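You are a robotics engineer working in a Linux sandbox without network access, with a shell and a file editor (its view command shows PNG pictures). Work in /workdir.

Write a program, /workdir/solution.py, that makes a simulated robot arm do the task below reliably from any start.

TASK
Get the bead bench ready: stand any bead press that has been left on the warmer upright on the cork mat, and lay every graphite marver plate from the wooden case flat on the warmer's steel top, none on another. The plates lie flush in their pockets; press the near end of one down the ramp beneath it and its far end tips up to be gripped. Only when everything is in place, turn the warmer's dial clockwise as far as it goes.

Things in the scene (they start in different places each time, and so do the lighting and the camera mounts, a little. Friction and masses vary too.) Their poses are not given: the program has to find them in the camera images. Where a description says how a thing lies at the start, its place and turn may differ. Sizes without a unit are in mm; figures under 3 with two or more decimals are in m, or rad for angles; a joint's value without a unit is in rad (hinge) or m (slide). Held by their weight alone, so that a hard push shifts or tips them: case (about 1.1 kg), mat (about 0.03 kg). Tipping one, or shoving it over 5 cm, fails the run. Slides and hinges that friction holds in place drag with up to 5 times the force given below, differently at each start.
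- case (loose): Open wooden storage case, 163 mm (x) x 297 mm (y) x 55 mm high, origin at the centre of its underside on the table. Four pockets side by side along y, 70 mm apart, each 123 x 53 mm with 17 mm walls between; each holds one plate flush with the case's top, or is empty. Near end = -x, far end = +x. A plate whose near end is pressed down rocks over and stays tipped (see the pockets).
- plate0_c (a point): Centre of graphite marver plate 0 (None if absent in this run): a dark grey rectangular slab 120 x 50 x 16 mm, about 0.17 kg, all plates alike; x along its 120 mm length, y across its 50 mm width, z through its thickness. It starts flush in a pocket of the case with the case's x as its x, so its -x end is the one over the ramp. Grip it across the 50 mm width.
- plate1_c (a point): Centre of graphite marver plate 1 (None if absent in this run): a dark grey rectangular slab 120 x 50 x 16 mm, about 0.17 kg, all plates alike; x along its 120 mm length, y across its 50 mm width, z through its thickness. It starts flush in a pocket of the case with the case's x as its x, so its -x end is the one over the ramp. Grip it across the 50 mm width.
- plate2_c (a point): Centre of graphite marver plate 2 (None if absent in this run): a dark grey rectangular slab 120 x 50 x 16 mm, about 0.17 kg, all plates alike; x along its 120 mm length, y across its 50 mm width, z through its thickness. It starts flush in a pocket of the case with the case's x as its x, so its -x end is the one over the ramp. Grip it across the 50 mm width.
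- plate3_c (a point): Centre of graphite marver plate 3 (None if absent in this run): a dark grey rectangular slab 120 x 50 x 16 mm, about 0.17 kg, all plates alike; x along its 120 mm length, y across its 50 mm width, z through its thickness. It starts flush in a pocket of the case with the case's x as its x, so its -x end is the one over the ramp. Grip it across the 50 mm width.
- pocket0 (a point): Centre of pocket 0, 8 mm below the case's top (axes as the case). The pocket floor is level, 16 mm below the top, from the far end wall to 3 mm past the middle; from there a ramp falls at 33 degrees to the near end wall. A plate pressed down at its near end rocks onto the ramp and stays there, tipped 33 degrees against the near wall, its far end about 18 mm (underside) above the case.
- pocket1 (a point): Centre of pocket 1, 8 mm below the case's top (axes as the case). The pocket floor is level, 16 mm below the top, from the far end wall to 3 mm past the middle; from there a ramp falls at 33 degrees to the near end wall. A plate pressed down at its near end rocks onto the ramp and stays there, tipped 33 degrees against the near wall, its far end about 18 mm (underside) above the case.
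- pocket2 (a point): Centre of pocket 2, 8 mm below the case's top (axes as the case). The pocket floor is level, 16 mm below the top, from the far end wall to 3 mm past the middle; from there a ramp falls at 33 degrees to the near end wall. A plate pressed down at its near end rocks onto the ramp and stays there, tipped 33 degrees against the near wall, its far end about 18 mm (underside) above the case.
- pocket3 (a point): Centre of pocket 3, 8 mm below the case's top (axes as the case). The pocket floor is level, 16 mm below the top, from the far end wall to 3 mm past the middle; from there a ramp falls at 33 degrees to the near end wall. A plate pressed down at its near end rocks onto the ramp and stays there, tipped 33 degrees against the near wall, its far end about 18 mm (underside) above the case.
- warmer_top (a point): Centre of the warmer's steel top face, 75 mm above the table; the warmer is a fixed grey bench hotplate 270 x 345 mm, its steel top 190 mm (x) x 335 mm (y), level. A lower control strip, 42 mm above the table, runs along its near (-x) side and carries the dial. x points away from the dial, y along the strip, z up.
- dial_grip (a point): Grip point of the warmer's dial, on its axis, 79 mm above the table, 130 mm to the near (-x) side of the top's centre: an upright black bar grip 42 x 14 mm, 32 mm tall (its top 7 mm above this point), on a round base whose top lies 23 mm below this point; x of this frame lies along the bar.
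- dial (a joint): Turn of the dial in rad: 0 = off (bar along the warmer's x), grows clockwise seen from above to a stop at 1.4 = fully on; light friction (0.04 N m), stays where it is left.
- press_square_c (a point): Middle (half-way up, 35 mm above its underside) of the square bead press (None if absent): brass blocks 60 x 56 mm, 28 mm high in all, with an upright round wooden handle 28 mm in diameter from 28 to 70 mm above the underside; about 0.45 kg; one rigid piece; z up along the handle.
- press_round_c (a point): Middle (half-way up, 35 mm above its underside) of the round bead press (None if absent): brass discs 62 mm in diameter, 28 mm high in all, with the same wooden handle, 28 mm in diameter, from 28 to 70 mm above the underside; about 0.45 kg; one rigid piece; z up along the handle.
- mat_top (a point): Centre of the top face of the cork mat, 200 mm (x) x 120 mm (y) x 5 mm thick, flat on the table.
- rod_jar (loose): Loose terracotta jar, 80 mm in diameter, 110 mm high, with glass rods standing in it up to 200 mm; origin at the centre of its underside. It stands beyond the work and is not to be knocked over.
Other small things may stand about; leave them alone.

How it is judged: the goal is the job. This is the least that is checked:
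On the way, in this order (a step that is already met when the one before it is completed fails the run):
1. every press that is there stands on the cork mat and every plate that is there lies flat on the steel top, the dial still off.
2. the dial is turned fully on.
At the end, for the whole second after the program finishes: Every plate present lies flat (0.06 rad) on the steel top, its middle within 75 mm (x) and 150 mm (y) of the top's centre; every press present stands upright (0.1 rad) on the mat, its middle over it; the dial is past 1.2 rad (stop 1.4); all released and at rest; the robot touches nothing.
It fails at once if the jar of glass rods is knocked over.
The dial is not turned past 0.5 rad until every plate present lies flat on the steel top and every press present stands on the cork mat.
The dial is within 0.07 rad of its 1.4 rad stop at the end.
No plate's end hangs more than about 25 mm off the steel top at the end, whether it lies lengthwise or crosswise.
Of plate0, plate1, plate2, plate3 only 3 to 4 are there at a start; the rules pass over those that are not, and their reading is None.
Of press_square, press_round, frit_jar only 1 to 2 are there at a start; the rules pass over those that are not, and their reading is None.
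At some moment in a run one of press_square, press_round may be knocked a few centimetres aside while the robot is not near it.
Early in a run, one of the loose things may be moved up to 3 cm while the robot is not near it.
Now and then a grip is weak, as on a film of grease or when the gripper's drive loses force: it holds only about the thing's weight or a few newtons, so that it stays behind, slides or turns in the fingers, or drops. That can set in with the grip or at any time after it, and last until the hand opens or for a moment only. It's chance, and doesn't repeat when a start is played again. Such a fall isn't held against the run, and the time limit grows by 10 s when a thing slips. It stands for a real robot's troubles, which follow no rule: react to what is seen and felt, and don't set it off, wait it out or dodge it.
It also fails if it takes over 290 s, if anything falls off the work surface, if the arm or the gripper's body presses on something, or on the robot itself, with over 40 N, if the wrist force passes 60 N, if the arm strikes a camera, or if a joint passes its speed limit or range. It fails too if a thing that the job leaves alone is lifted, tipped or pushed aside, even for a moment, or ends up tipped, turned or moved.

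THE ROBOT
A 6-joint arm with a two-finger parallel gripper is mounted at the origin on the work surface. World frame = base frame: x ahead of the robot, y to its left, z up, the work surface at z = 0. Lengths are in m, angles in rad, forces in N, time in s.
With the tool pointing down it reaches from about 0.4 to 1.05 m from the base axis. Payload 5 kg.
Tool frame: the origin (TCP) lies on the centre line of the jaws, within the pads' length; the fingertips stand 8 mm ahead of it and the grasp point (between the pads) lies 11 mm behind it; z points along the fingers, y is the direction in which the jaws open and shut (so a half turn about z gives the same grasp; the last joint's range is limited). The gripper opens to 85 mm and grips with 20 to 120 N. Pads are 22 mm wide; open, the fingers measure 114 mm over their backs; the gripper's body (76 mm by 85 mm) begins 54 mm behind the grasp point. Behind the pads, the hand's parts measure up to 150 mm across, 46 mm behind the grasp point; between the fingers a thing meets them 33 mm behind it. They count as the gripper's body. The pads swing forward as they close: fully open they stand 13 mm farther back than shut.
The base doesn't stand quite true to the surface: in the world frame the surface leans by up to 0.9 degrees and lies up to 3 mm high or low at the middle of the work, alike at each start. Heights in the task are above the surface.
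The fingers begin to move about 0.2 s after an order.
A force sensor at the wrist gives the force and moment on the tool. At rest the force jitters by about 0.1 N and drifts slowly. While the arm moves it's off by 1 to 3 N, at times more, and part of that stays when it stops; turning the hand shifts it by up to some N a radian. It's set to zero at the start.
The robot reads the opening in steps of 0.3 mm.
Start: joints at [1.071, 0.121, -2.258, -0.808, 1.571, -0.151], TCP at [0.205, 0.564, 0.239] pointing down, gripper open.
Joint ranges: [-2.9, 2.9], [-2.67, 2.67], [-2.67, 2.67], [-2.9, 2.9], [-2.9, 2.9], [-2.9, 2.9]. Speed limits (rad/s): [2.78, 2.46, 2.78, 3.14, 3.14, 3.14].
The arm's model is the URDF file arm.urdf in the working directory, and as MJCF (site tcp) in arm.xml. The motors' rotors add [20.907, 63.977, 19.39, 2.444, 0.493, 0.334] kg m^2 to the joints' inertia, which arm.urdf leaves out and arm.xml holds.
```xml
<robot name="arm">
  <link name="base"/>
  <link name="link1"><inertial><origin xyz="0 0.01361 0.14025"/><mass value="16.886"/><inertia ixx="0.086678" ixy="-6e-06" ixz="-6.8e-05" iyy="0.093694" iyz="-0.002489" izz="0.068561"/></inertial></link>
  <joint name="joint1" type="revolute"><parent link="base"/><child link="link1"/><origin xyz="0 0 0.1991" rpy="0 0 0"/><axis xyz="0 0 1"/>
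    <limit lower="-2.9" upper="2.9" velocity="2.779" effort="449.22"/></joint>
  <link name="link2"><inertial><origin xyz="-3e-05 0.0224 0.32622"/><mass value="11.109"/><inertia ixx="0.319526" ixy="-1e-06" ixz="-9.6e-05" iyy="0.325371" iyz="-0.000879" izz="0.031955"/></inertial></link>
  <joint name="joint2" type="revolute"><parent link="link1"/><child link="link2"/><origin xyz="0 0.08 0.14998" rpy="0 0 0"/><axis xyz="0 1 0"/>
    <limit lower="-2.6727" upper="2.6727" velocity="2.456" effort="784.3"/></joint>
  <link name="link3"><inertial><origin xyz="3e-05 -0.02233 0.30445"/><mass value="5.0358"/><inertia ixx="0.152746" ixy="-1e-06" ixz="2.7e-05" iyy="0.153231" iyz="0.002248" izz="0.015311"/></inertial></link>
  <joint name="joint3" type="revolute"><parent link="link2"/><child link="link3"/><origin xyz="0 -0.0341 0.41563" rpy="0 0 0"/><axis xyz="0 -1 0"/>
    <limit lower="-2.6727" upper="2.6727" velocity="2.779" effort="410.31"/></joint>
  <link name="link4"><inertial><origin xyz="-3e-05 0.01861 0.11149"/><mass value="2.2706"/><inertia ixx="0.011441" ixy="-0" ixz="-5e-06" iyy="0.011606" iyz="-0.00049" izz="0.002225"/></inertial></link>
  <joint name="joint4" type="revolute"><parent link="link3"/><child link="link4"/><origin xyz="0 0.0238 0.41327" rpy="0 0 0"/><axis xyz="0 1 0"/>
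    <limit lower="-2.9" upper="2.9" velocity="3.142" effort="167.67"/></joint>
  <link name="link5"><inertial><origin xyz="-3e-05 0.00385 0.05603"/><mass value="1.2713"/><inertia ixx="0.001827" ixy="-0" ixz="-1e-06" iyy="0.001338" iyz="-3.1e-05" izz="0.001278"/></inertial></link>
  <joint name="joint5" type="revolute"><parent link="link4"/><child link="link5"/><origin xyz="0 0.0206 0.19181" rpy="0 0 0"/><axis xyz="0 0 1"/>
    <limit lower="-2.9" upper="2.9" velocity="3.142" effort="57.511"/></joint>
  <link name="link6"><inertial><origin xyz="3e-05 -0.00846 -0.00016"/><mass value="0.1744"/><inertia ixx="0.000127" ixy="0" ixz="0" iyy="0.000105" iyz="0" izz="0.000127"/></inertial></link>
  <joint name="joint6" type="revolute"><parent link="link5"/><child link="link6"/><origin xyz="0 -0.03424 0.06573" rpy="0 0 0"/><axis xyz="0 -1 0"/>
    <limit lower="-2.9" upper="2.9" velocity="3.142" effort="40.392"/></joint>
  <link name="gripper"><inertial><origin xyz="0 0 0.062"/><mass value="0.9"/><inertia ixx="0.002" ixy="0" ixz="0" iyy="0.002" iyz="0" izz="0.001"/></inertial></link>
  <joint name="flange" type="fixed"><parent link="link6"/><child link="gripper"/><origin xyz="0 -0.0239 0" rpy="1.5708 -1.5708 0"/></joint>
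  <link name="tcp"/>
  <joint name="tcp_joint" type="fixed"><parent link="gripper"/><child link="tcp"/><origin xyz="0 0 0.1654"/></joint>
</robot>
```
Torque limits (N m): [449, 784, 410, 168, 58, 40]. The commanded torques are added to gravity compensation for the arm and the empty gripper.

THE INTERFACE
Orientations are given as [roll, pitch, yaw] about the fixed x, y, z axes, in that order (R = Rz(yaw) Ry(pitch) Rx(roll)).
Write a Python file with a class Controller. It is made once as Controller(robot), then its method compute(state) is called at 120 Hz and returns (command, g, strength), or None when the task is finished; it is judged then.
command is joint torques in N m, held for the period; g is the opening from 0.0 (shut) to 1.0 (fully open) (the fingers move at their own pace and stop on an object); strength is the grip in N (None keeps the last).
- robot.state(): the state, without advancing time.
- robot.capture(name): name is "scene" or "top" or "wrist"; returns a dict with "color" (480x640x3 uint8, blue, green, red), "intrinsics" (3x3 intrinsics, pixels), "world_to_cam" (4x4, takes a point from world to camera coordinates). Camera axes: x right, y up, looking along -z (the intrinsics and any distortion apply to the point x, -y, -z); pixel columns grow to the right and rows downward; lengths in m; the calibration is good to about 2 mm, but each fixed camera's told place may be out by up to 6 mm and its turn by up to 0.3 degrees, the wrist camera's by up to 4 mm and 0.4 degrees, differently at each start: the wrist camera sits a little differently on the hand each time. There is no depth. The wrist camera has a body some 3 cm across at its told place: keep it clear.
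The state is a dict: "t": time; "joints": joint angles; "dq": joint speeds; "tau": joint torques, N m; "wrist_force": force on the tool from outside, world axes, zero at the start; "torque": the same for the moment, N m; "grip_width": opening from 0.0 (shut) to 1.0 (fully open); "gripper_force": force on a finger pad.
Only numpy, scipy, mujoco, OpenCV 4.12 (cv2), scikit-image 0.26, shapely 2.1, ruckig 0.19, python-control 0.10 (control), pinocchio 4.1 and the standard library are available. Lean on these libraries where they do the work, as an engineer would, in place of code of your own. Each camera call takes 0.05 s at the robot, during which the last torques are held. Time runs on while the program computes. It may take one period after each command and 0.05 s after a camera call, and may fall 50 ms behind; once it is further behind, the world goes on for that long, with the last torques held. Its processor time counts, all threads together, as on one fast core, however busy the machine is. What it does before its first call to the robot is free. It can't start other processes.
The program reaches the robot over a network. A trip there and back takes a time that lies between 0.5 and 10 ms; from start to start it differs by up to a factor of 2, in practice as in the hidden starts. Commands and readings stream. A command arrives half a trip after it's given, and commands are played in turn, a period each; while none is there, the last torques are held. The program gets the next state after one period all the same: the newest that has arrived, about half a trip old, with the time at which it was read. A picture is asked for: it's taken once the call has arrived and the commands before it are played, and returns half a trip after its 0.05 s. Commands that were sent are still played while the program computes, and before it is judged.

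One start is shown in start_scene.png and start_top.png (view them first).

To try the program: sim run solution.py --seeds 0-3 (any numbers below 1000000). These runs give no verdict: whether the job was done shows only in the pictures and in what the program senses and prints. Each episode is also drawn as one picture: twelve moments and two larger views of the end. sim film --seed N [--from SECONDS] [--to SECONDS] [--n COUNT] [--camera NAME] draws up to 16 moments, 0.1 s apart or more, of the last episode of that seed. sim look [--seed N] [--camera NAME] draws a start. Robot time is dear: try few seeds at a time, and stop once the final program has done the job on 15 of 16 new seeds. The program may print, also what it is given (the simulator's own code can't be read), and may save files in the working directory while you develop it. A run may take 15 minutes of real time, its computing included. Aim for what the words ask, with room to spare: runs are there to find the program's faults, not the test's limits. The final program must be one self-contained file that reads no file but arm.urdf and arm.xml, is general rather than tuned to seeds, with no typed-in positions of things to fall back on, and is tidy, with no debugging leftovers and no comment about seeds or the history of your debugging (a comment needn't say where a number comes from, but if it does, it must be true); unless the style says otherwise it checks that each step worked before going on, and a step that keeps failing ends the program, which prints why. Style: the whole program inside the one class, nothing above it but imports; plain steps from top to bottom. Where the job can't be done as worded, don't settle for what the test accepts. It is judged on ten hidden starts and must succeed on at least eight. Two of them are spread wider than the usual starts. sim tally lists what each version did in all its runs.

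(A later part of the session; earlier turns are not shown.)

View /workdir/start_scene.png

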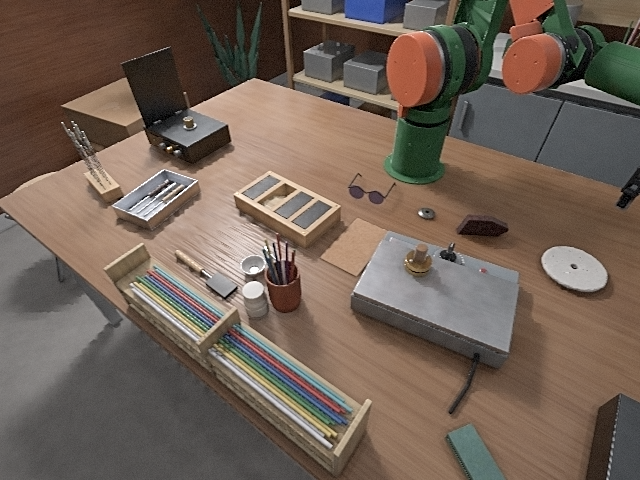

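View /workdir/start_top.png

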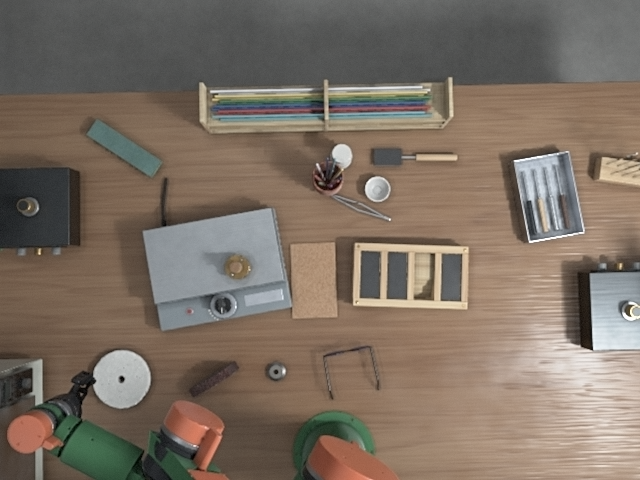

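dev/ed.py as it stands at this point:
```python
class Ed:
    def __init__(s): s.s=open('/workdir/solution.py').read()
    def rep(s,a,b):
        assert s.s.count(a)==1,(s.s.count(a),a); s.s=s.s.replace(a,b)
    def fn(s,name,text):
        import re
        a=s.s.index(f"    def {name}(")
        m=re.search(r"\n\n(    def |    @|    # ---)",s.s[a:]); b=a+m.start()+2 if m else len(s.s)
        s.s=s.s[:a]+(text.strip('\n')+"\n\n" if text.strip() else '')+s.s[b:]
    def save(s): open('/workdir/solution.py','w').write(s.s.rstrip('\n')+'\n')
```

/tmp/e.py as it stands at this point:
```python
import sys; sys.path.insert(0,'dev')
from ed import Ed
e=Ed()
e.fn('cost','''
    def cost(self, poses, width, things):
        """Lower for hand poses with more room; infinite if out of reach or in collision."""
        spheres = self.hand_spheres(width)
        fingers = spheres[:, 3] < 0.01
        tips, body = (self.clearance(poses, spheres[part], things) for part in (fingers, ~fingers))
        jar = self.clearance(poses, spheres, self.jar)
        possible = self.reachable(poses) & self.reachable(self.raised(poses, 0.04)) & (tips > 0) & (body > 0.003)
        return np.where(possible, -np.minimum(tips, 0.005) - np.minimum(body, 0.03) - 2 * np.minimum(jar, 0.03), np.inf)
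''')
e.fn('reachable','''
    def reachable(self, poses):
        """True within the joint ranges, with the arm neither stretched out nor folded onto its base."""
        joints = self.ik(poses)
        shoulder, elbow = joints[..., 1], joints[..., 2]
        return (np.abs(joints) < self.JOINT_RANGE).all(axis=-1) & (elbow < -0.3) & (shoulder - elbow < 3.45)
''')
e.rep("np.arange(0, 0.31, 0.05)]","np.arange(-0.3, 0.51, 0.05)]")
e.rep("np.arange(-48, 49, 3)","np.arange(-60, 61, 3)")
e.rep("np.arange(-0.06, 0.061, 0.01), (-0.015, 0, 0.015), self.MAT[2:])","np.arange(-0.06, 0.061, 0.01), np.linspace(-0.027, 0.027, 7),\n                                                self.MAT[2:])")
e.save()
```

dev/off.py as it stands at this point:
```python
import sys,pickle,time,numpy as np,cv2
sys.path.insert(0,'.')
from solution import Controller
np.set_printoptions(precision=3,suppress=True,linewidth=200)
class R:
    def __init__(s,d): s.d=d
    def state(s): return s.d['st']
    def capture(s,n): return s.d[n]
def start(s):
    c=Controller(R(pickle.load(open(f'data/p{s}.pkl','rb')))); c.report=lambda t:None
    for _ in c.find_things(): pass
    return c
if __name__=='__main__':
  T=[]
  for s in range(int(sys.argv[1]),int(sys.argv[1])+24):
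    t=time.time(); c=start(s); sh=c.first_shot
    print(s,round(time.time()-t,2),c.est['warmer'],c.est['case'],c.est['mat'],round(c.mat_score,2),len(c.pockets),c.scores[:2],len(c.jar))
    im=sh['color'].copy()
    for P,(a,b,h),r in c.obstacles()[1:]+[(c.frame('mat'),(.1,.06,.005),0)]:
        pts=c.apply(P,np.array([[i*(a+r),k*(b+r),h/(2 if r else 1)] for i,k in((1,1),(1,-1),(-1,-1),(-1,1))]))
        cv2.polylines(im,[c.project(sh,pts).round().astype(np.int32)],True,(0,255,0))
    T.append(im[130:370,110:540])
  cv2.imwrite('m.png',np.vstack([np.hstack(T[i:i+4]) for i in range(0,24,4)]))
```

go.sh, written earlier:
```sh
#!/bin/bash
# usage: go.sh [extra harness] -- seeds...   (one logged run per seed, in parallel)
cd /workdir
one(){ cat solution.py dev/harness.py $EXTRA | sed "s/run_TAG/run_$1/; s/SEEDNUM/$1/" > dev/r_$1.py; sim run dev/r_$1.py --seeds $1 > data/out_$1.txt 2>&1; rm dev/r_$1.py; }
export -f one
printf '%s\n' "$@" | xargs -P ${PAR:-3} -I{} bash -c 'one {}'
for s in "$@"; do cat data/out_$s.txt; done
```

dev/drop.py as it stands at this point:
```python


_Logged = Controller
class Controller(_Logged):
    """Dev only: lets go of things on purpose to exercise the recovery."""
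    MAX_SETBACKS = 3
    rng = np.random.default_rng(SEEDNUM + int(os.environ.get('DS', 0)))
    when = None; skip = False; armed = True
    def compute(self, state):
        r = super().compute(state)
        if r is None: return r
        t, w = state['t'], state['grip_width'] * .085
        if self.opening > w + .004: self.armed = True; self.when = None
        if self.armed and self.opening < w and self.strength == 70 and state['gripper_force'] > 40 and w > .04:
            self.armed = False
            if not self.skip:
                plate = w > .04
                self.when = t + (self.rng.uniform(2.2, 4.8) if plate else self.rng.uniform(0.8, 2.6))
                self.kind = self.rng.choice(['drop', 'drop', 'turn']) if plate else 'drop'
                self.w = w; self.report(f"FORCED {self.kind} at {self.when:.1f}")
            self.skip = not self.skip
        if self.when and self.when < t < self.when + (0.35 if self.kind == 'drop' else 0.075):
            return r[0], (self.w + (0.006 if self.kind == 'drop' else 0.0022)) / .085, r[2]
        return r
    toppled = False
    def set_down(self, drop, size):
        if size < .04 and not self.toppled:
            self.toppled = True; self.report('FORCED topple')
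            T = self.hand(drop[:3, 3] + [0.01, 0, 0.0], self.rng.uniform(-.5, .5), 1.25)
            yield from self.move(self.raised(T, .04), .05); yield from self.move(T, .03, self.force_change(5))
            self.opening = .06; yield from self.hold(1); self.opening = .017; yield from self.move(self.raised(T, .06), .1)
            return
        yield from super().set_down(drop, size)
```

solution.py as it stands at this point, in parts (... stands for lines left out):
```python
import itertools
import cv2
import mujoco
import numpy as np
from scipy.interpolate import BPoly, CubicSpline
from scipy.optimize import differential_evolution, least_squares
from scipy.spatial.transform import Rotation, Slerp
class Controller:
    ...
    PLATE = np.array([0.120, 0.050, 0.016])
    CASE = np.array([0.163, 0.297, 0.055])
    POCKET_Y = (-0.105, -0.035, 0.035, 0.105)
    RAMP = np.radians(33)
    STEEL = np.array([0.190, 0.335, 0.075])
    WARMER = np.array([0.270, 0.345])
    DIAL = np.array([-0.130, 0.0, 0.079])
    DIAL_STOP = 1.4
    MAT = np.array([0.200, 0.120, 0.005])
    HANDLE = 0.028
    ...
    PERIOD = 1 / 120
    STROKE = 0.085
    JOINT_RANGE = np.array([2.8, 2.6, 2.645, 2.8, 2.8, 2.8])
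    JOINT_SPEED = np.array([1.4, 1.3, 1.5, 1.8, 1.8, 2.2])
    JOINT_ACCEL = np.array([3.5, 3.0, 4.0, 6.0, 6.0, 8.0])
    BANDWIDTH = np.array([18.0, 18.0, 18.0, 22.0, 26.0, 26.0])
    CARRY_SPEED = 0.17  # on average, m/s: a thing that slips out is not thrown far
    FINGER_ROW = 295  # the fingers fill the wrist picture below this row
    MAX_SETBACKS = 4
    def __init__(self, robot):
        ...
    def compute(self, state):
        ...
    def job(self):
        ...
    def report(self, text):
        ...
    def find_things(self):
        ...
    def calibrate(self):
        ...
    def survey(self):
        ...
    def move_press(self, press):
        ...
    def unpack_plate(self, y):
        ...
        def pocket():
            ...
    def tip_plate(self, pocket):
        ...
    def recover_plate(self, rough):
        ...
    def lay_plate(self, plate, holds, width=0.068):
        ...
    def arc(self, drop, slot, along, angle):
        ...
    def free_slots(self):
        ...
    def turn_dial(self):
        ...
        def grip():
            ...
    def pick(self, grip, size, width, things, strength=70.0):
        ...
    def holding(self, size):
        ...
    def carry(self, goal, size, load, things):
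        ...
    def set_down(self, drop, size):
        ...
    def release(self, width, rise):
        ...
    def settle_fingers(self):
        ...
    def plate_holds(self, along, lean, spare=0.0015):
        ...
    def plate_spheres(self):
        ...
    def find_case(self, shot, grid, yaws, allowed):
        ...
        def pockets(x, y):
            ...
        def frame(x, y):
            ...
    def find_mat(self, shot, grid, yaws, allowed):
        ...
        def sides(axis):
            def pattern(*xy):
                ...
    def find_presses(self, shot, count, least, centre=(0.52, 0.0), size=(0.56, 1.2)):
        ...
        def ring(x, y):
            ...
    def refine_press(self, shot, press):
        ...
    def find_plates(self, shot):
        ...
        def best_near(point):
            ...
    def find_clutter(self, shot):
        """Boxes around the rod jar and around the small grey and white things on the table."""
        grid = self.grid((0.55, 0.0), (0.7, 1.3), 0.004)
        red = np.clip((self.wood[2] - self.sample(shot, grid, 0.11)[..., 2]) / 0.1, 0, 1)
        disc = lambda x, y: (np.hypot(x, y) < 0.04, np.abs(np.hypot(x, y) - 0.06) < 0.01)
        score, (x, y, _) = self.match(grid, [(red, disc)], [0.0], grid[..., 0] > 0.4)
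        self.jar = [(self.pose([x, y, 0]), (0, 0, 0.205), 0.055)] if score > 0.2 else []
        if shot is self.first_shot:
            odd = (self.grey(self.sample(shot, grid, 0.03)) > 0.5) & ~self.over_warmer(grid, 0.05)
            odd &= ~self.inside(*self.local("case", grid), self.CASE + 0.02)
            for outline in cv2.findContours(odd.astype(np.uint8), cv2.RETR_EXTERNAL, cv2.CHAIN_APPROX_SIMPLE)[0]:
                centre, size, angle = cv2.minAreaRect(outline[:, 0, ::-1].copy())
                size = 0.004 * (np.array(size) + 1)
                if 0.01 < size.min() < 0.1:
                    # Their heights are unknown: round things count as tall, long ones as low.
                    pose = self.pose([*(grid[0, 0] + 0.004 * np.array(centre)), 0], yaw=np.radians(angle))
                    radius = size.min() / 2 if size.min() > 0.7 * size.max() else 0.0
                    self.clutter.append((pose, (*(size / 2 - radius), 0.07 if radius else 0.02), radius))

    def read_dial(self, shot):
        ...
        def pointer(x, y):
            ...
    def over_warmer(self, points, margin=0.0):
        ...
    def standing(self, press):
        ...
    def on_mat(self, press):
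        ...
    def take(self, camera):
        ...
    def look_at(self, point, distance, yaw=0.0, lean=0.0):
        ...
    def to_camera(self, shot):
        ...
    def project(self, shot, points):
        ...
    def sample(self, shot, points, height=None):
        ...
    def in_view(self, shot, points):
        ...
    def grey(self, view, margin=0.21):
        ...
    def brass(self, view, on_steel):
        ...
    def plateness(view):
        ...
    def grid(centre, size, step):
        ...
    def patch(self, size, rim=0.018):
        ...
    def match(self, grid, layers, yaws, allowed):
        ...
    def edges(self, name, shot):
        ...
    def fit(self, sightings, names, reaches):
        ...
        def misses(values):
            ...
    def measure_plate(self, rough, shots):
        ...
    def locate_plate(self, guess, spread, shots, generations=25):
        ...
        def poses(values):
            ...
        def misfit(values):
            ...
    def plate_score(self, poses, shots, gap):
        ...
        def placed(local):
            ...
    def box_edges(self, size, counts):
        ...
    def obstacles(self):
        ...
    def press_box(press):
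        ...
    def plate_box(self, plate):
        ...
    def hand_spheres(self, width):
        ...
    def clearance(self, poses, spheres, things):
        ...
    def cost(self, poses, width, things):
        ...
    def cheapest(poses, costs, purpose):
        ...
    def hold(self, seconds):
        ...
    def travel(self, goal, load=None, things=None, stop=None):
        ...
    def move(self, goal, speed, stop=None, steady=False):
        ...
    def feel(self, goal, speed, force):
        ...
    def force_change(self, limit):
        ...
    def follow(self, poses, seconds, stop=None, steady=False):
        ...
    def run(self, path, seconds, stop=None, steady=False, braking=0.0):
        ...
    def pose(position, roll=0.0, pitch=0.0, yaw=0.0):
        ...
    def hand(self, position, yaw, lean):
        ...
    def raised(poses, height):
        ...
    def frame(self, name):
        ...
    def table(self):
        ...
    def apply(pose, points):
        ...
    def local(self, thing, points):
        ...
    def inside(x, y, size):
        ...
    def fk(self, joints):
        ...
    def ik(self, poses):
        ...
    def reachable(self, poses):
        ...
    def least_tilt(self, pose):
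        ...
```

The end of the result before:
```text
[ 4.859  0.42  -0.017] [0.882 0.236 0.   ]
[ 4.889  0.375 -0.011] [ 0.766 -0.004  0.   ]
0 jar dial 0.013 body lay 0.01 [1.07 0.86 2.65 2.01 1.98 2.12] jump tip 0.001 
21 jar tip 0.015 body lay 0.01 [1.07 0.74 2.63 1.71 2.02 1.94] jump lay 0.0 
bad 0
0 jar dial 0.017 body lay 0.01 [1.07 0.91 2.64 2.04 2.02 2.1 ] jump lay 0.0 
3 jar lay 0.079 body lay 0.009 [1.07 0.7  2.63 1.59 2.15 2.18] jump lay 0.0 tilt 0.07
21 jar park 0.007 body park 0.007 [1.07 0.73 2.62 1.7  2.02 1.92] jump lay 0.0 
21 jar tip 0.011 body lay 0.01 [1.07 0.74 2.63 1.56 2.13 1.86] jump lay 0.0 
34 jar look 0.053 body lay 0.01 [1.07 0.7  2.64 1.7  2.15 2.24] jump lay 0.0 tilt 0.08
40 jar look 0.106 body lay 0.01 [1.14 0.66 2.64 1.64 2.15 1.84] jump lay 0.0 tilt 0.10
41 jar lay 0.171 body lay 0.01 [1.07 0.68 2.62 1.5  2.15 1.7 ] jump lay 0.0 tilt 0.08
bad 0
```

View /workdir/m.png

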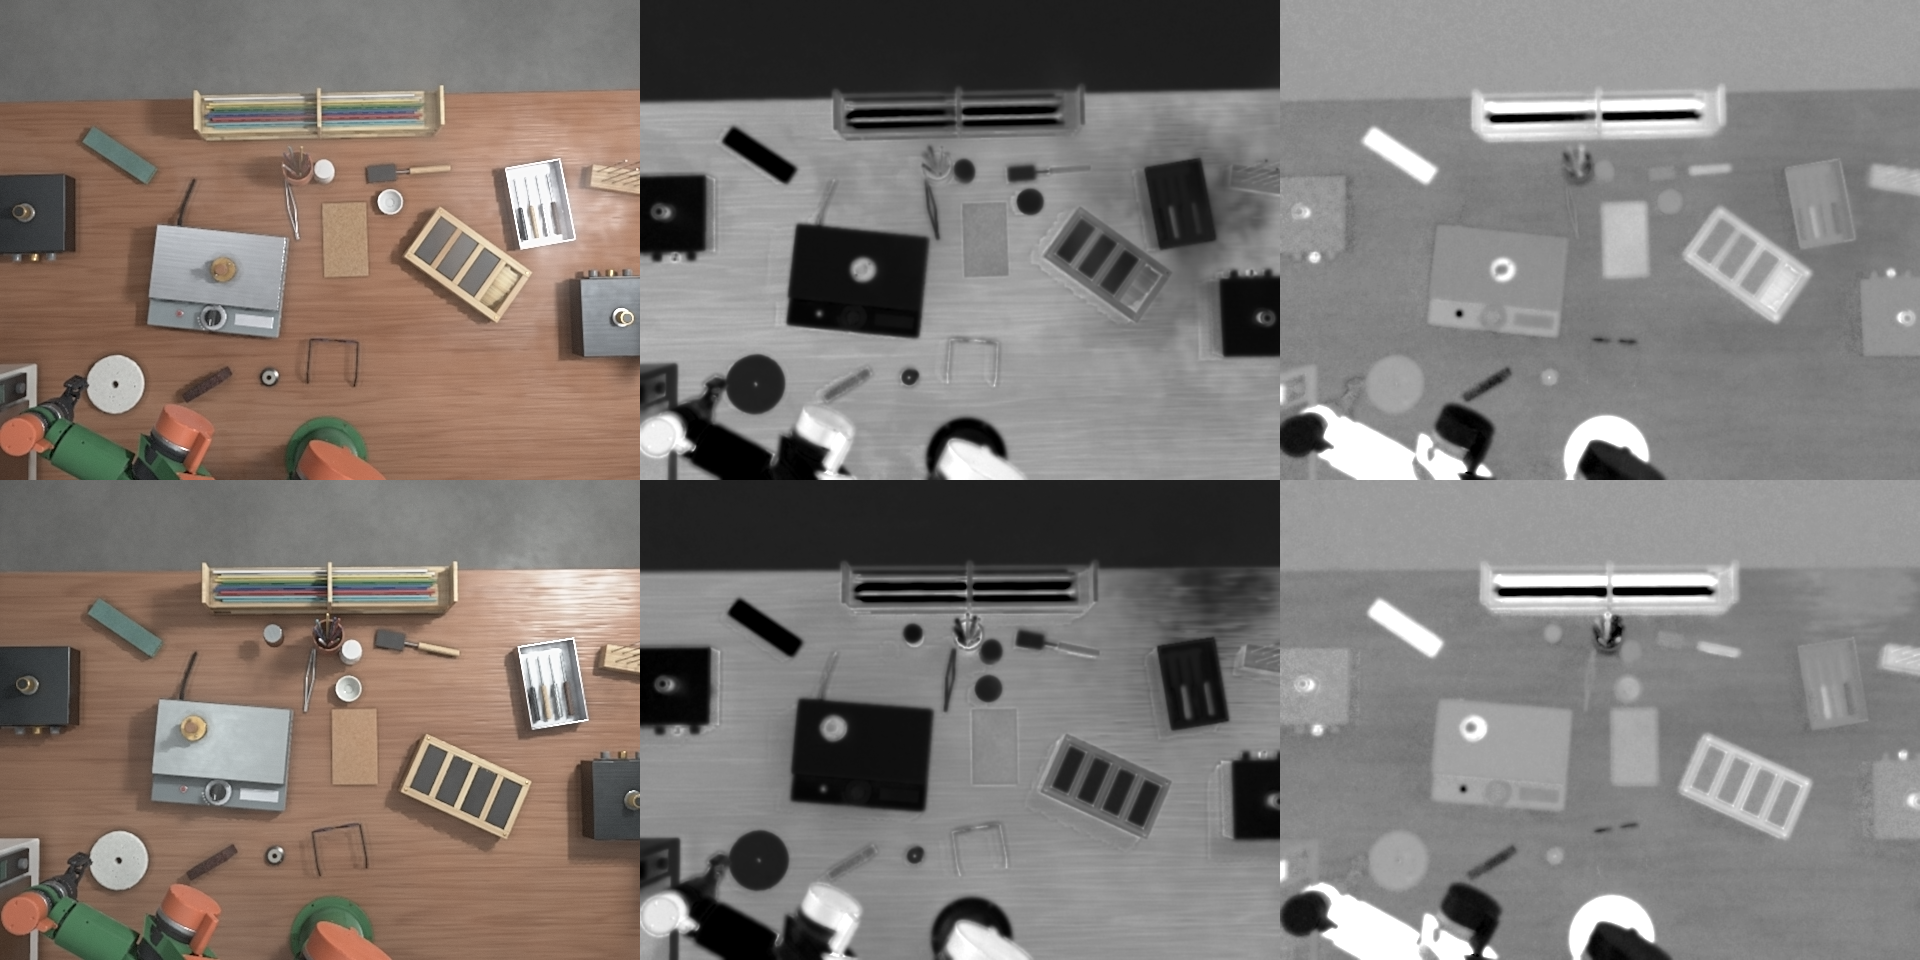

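```bash
cd /workdir; cat > /tmp/e.py <<'E'
import sys; sys.path.insert(0,'dev')
from ed import Ed
e=Ed()
e.rep('''        red = np.clip((self.wood[2] - self.sample(shot, grid, 0.11)[..., 2]) / 0.1, 0, 1)
''','''        view = self.sample(shot, grid, 0.11)
        red = np.clip((self.wood[2] - view[..., 2]) / 0.06, 0, 1) * (1 - self.grey(view))
''')
e.rep('''        score, (x, y, _) = self.match(grid, [(red, disc)], [0.0], grid[..., 0] > 0.4)
        self.jar = [(self.pose([x, y, 0]), (0, 0, 0.205), 0.055)] if score > 0.2 else []
''','''        _, (x, y, _) = self.match(grid, [(red, disc)], [0.0], np.abs(grid[..., 0] - 0.65) < 0.19)
        self.jar = [(self.pose([x, y, 0]), (0, 0, 0.205), 0.055)]
''')
e.save()
E
python /tmp/e.py; python - <<'E'
import sys; sys.path.insert(0,'dev')
from off import *
T=[]
for s in range(48):
    c=start(s); sh=c.first_shot; im=sh['color'].copy(); u=c.project(sh,c.jar[0][0][:3,3]+[0,0,.11]).round().astype(int); cv2.circle(im,tuple(u),22,(0,255,0)); T.append(cv2.resize(im[u[1]-35:u[1]+35,u[0]-35:u[0]+35],None,fx=2,fy=2))
cv2.imwrite('m.png',np.vstack([np.hstack(T[i:i+12]) for i in range(0,48,12)]))
E
cat > dev/lie.py <<'E'


_Logged = Controller
class Controller(_Logged):
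    toppled = False
    def set_down(self, drop, size):
        if not self.toppled:
            self.toppled = True; self.report('FORCED topple')
            T = self.hand([0.47, drop[1, 3], 0.06], 0.5 * (-1) ** SEEDNUM, 1.5)
            yield from self.move(self.raised(self.fk(self.q_ref), .05), .1)
            yield from self.move(self.raised(T, .06), .05); yield from self.move(T, .03, self.force_change(5))
            self.opening = .06; yield from self.hold(1); yield from self.move(self.raised(T, .08), .1); self.opening = .01; yield from self.hold(1)
            return
        yield from super().set_down(drop, size)
    def unpack_plate(self, y):
        raise RuntimeError('test over')
E
(EXTRA=dev/lie.py PAR=1 dev/go.sh 4 1 > /tmp/l) & dev/go.sh 41 44 33 | grep -v -e pressed -e hold ; wait; cat /tmp/l
```

View /workdir/m.png

```text
seed 41: ran (116.98 s, 2.91 s of it while the program computed)
  peaks (forces smoothed over 0.04 s; joint_speed as a share of its limit): {'wrist_N': 10.21, 'joint_speed': 0.7}
  printed:
    0.2 s: 3 plates and 1 presses
    11.4 s: calib [0.39, 0.34, 0.35, 0.39, 0.56] {'wrist': [0.9, 1.8, 4.5, -4.2, 0.0, 0.3], 'table': [3.4, -4.6, 7.5]}
    13.6 s: survey pockets [-0.035, 0.035, 0.105] scores [0.94] presses [[-87.0, 318.0]] laid 0 strays []
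    15.7 s: blob [64. 63.] [-0.0003  0.003 ]
    23.3 s: set down 4.3
    27.2 s: survey pockets [-0.035, 0.035, 0.105] scores [0.68] presses [[-0.0, -6.0]] laid 0 strays []
    31.6 s: flush 1.00 tipped 0.55 [-0.0058  0.0006 -0.0086] [0.49]
    36.3 s: flush 0.94 tipped 1.00 [-0.0074  0.001  -0.0096] [0.49]
    49.6 s: set down 1.5
    51.8 s: survey pockets [0.035, 0.105] scores [0.67, 0.67, 0] presses [[-0.0, -6.0]] laid 1 strays []
    56.0 s: flush 1.00 tipped 0.55 [-0.0085  0.0001 -0.0103] [0.59]
    60.7 s: flush 0.95 tipped 1.00 [-0.0087  0.0013 -0.0105] [0.59]
    73.2 s: set down 0.5
    76.7 s: survey pockets [0.105] scores [0.68, 0.68, 0, 0.62, 1] presses [[-0.0, -6.0]] laid 2 strays []
    80.7 s: flush 1.00 tipped 0.54 [-0.0061 -0.0002 -0.0088] [0.54]
    85.4 s: flush 0.95 tipped 1.00 [-0.0082  0.0015 -0.0101] [0.54]
    98.3 s: set down 1.4
    100.6 s: survey pockets [] scores [0.67, 0.68, 0, 0.62, 1, 0.65, 3] presses [[-0.0, -6.0]] laid 3 strays []
    102.7 s: pointer 0.97 0.00 [0.     0.0008]
    113.5 s: pointer 0.95 1.44 [-0.0016  0.0004]
    113.5 s: dial felt True at 1.399 seen 1.400
    115.4 s: survey pockets [] scores [0.68, 0.67, 0, 0.62, 1, 0.65, 3] presses [[-0.0, -6.0]] laid 3 strays []
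    The bench is ready after 115 s.
seed 41 drawn, picture: /workdir/pics/film_68_41.png
1 run
seed 44: ran (176.3 s, 4.11 s of it while the program computed)
  peaks (forces smoothed over 0.04 s; joint_speed as a share of its limit): {'wrist_N': 34.62, 'joint_speed': 0.7}
  printed:
    0.2 s: 4 plates and 2 presses
    9.6 s: calib [0.18, 0.34, 0.37, 0.4, 0.48] {'wrist': [-1.7, -0.2, 3.4, -5.7, 0.1, -0.8], 'table': [3.2, -1.7, 6.3]}
    13.7 s: survey pockets [-0.105, -0.035, 0.035, 0.105] scores [0.91, 0.91] presses [[33.0, -112.0], [57.0, -201.0]] laid 0 strays []
    17.4 s: blob [63. 63.] [-0.0003 -0.0003]
    25.5 s: set down 0.2
    29.4 s: survey pockets [-0.105, -0.035, 0.035, 0.105] scores [0.95, 0.91] presses [[49.0, 18.0], [57.0, -201.0]] laid 0 strays []
    33.4 s: blob [63. 59.] [-0.0012 -0.0015]
    41.7 s: set down 0.1
    45.9 s: survey pockets [-0.105, -0.035, 0.035, 0.105] scores [0.94, 0.91] presses [[-61.0, 8.0], [53.0, 87.0]] laid 0 strays []
    48.8 s: blob [63. 62.] [ 0.0001 -0.0023]
    55.8 s: set down 5.0
    59.7 s: survey pockets [-0.105, -0.035, 0.035, 0.105] scores [0.95, 0.94] presses [[49.0, 24.0], [-61.0, 8.0]] laid 0 strays []
    62.1 s: flush 1.00 tipped 0.55 [-0.0101 -0.0001 -0.0113] [0.48]
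    67.0 s: flush 0.94 tipped 1.00 [-0.0084 -0.0011 -0.0103] [0.48]
    78.3 s: set down -0.2
    83.0 s: survey pockets [-0.035, 0.035, 0.105] scores [0.95, 0.94, 0.68, 2] presses [[49.0, 24.0], [-61.0, 8.0]] laid 1 strays []
    85.3 s: flush 1.00 tipped 0.54 [-0.0072 -0.0002 -0.0095] [0.47]
    90.1 s: flush 0.93 tipped 1.00 [-0.0087  0.0017 -0.0104] [0.47]
    102.7 s: set down 0.1
    106.5 s: survey pockets [0.035, 0.105] scores [0.95, 0.94, 0.68, 2, 0.69, 4] presses [[49.0, 24.0], [-61.0, 8.0]] laid 2 strays []
    108.7 s: flush 1.00 tipped 0.55 [-0.007   0.     -0.0094] [0.49]
    113.4 s: flush 0.90 tipped 1.00 [-0.008   0.0018 -0.01  ] [0.49]
    125.7 s: set down 2.2
    130.7 s: survey pockets [0.105] scores [0.95, 0.94, 0.68, 2, 0.69, 4, 0.68, 1] presses [[49.0, 24.0], [-61.0, 8.0]] laid 3 strays []
    132.9 s: flush 1.00 tipped 0.56 [-0.0048 -0.     -0.0079] [0.85]
    137.6 s: flush 0.91 tipped 1.00 [-0.0087  0.0014 -0.0104] [0.85]
    150.9 s: set down 2.3
    155.0 s: survey pockets [] scores [0.95, 0.94, 0.68, 2, 0.69, 4, 0.68, 1, 0.68, 2] presses [[49.0, 24.0], [-61.0, 8.0]] laid 4 strays []
    159.7 s: pointer 1.03 0.00 [0.     0.0016]
    170.2 s: pointer 0.97 1.42 [-0.0008  0.0008]
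    170.2 s: dial felt True at 1.404 seen 1.400
    174.7 s: survey pockets [] scores [0.95, 0.94, 0.68, 2, 0.69, 4, 0.68, 1, 0.68, 2] presses [[49.0, 24.0], [-61.0, 8.0]] laid 4 strays []
    The bench is ready after 175 s.
seed 44 drawn, picture: /workdir/pics/film_66_44.png
1 run
seed 33: ran (84.53 s, 2.33 s of it while the program computed)
  peaks (forces smoothed over 0.04 s; joint_speed as a share of its limit): {'wrist_N': 25.44, 'joint_speed': 0.7}
  printed:
    0.2 s: 3 plates and 2 presses
    9.6 s: calib [0.27, 0.4, 0.4, 0.57, 0.62] {'wrist': [0.1, 3.9, 1.6, 0.2, -0.7, -2.2], 'table': [2.2, 0.5, 5.9]}
    13.7 s: survey pockets [-0.035, 0.035, 0.105] scores [0.98, 0.95] presses [[133.0, -354.0], [90.0, -439.0]] laid 0 strays []
    17.7 s: blob [60. 64.] [-0.0022 -0.0025]
    26.5 s: set down -0.7
    30.1 s: survey pockets [-0.035, 0.035, 0.105] scores [0.98, 0.94] presses [[52.0, 2.0], [90.0, -439.0]] laid 0 strays []
    34.5 s: blob [64. 64.] [-0.0018 -0.0046]
    44.3 s: set down -1.1
    47.9 s: survey pockets [-0.035, 0.035, 0.105] scores [0.98, 0.98] presses [[-59.0, 3.0], [52.0, 2.0]] laid 0 strays []
    49.9 s: flush 1.00 tipped 0.50 [-0.0076  0.0002 -0.0098] [0.48]
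    55.1 s: flush 0.94 tipped 1.00 [-0.007   0.0005 -0.0093] [0.48]
    67.6 s: set down 1.9
    72.8 s: survey pockets [0.035, 0.105] scores [0.82, 0.79, 0.63, 5] presses [[-6.0, 34.0], [-56.0, 3.0]] laid 1 strays []
    75.5 s: the press is not where it was
    77.9 s: survey pockets [0.035, 0.105] scores [0.82, 0.79, 0.63, 5] presses [[-9.0, 34.0], [-56.0, 3.0]] laid 1 strays []
    80.5 s: the press is not where it was
    83.0 s: survey pockets [0.035, 0.105] scores [0.82, 0.79, 0.63, 5] presses [[-9.0, 34.0], [-56.0, 3.0]] laid 1 strays []
    Stopped at 83 s: the same step keeps failing
seed 33 drawn, picture: /workdir/pics/film_65_33.png
1 run
seed 4: stopped at 21.93 s: the force at the wrist passed 60 N (21.93 s, 1.53 s of it while the program computed)
  peaks (forces smoothed over 0.04 s; joint_speed as a share of its limit): {'wrist_N': 61.88, 'joint_speed': 0.7}
  printed:
    0.2 s: 4 plates and 1 presses
    11.7 s: calib [0.25, 0.62, 0.54, 0.65, 0.72] {'wrist': [0.3, 1.4, -1.5, -0.9, -0.2, 4.0], 'table': [2.7, -4.3, 7.0]}
    13.9 s: survey pockets [-0.105, -0.035, 0.035, 0.105] scores [0.94] presses [[-66.0, 367.0]] laid 0 strays []
    15.8 s: blob [63. 59.] [-0.0017  0.0001]
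seed 4 drawn, picture: /workdir/pics/film_67_4.png
1 run
seed 1: ran (70.88 s, 2.27 s of it while the program computed)
  peaks (forces smoothed over 0.04 s; joint_speed as a share of its limit): {'wrist_N': 17.05, 'joint_speed': 0.7}
  printed:
    0.2 s: 3 plates and 1 presses
    11.9 s: calib [0.29, 0.39, 0.67, 0.42, 0.25] {'wrist': [-2.1, -0.9, 0.5, -2.0, 1.8, 0.5], 'table': [6.4, -2.6, 12.0]}
    14.1 s: survey pockets [-0.105, -0.035, 0.105] scores [0.93] presses [[-7.0, 225.0]] laid 0 strays []
    16.2 s: blob [63. 63.] [-0.0026 -0.0018]
    21.8 s: FORCED topple
    32.4 s: the press slipped out
    36.8 s: survey pockets [-0.105, -0.035, 0.105] scores [0.56] presses [[-39.0, 17.0]] laid 0 strays []
    39.8 s: blob [57. 38.] [-0.0066 -0.0036]
    39.8 s: flanks [(np.float32(0.01), np.float32(0.012)), (np.float32(0.127), np.float32(0.194))]
    50.5 s: set down -5.1
    55.0 s: survey pockets [-0.105, -0.035, 0.105] scores [0.87] presses [[-31.0, -40.0]] laid 0 strays []
    58.3 s: blob [58. 64.] [-0.0011 -0.0009]
    65.5 s: set down 0.5
    69.4 s: survey pockets [-0.105, -0.035, 0.105] scores [0.81] presses [[4.0, 0.0]] laid 0 strays []
    Stopped at 69 s: test over
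seed 1 drawn, picture: /workdir/pics/film_69_1.png
1 run
```

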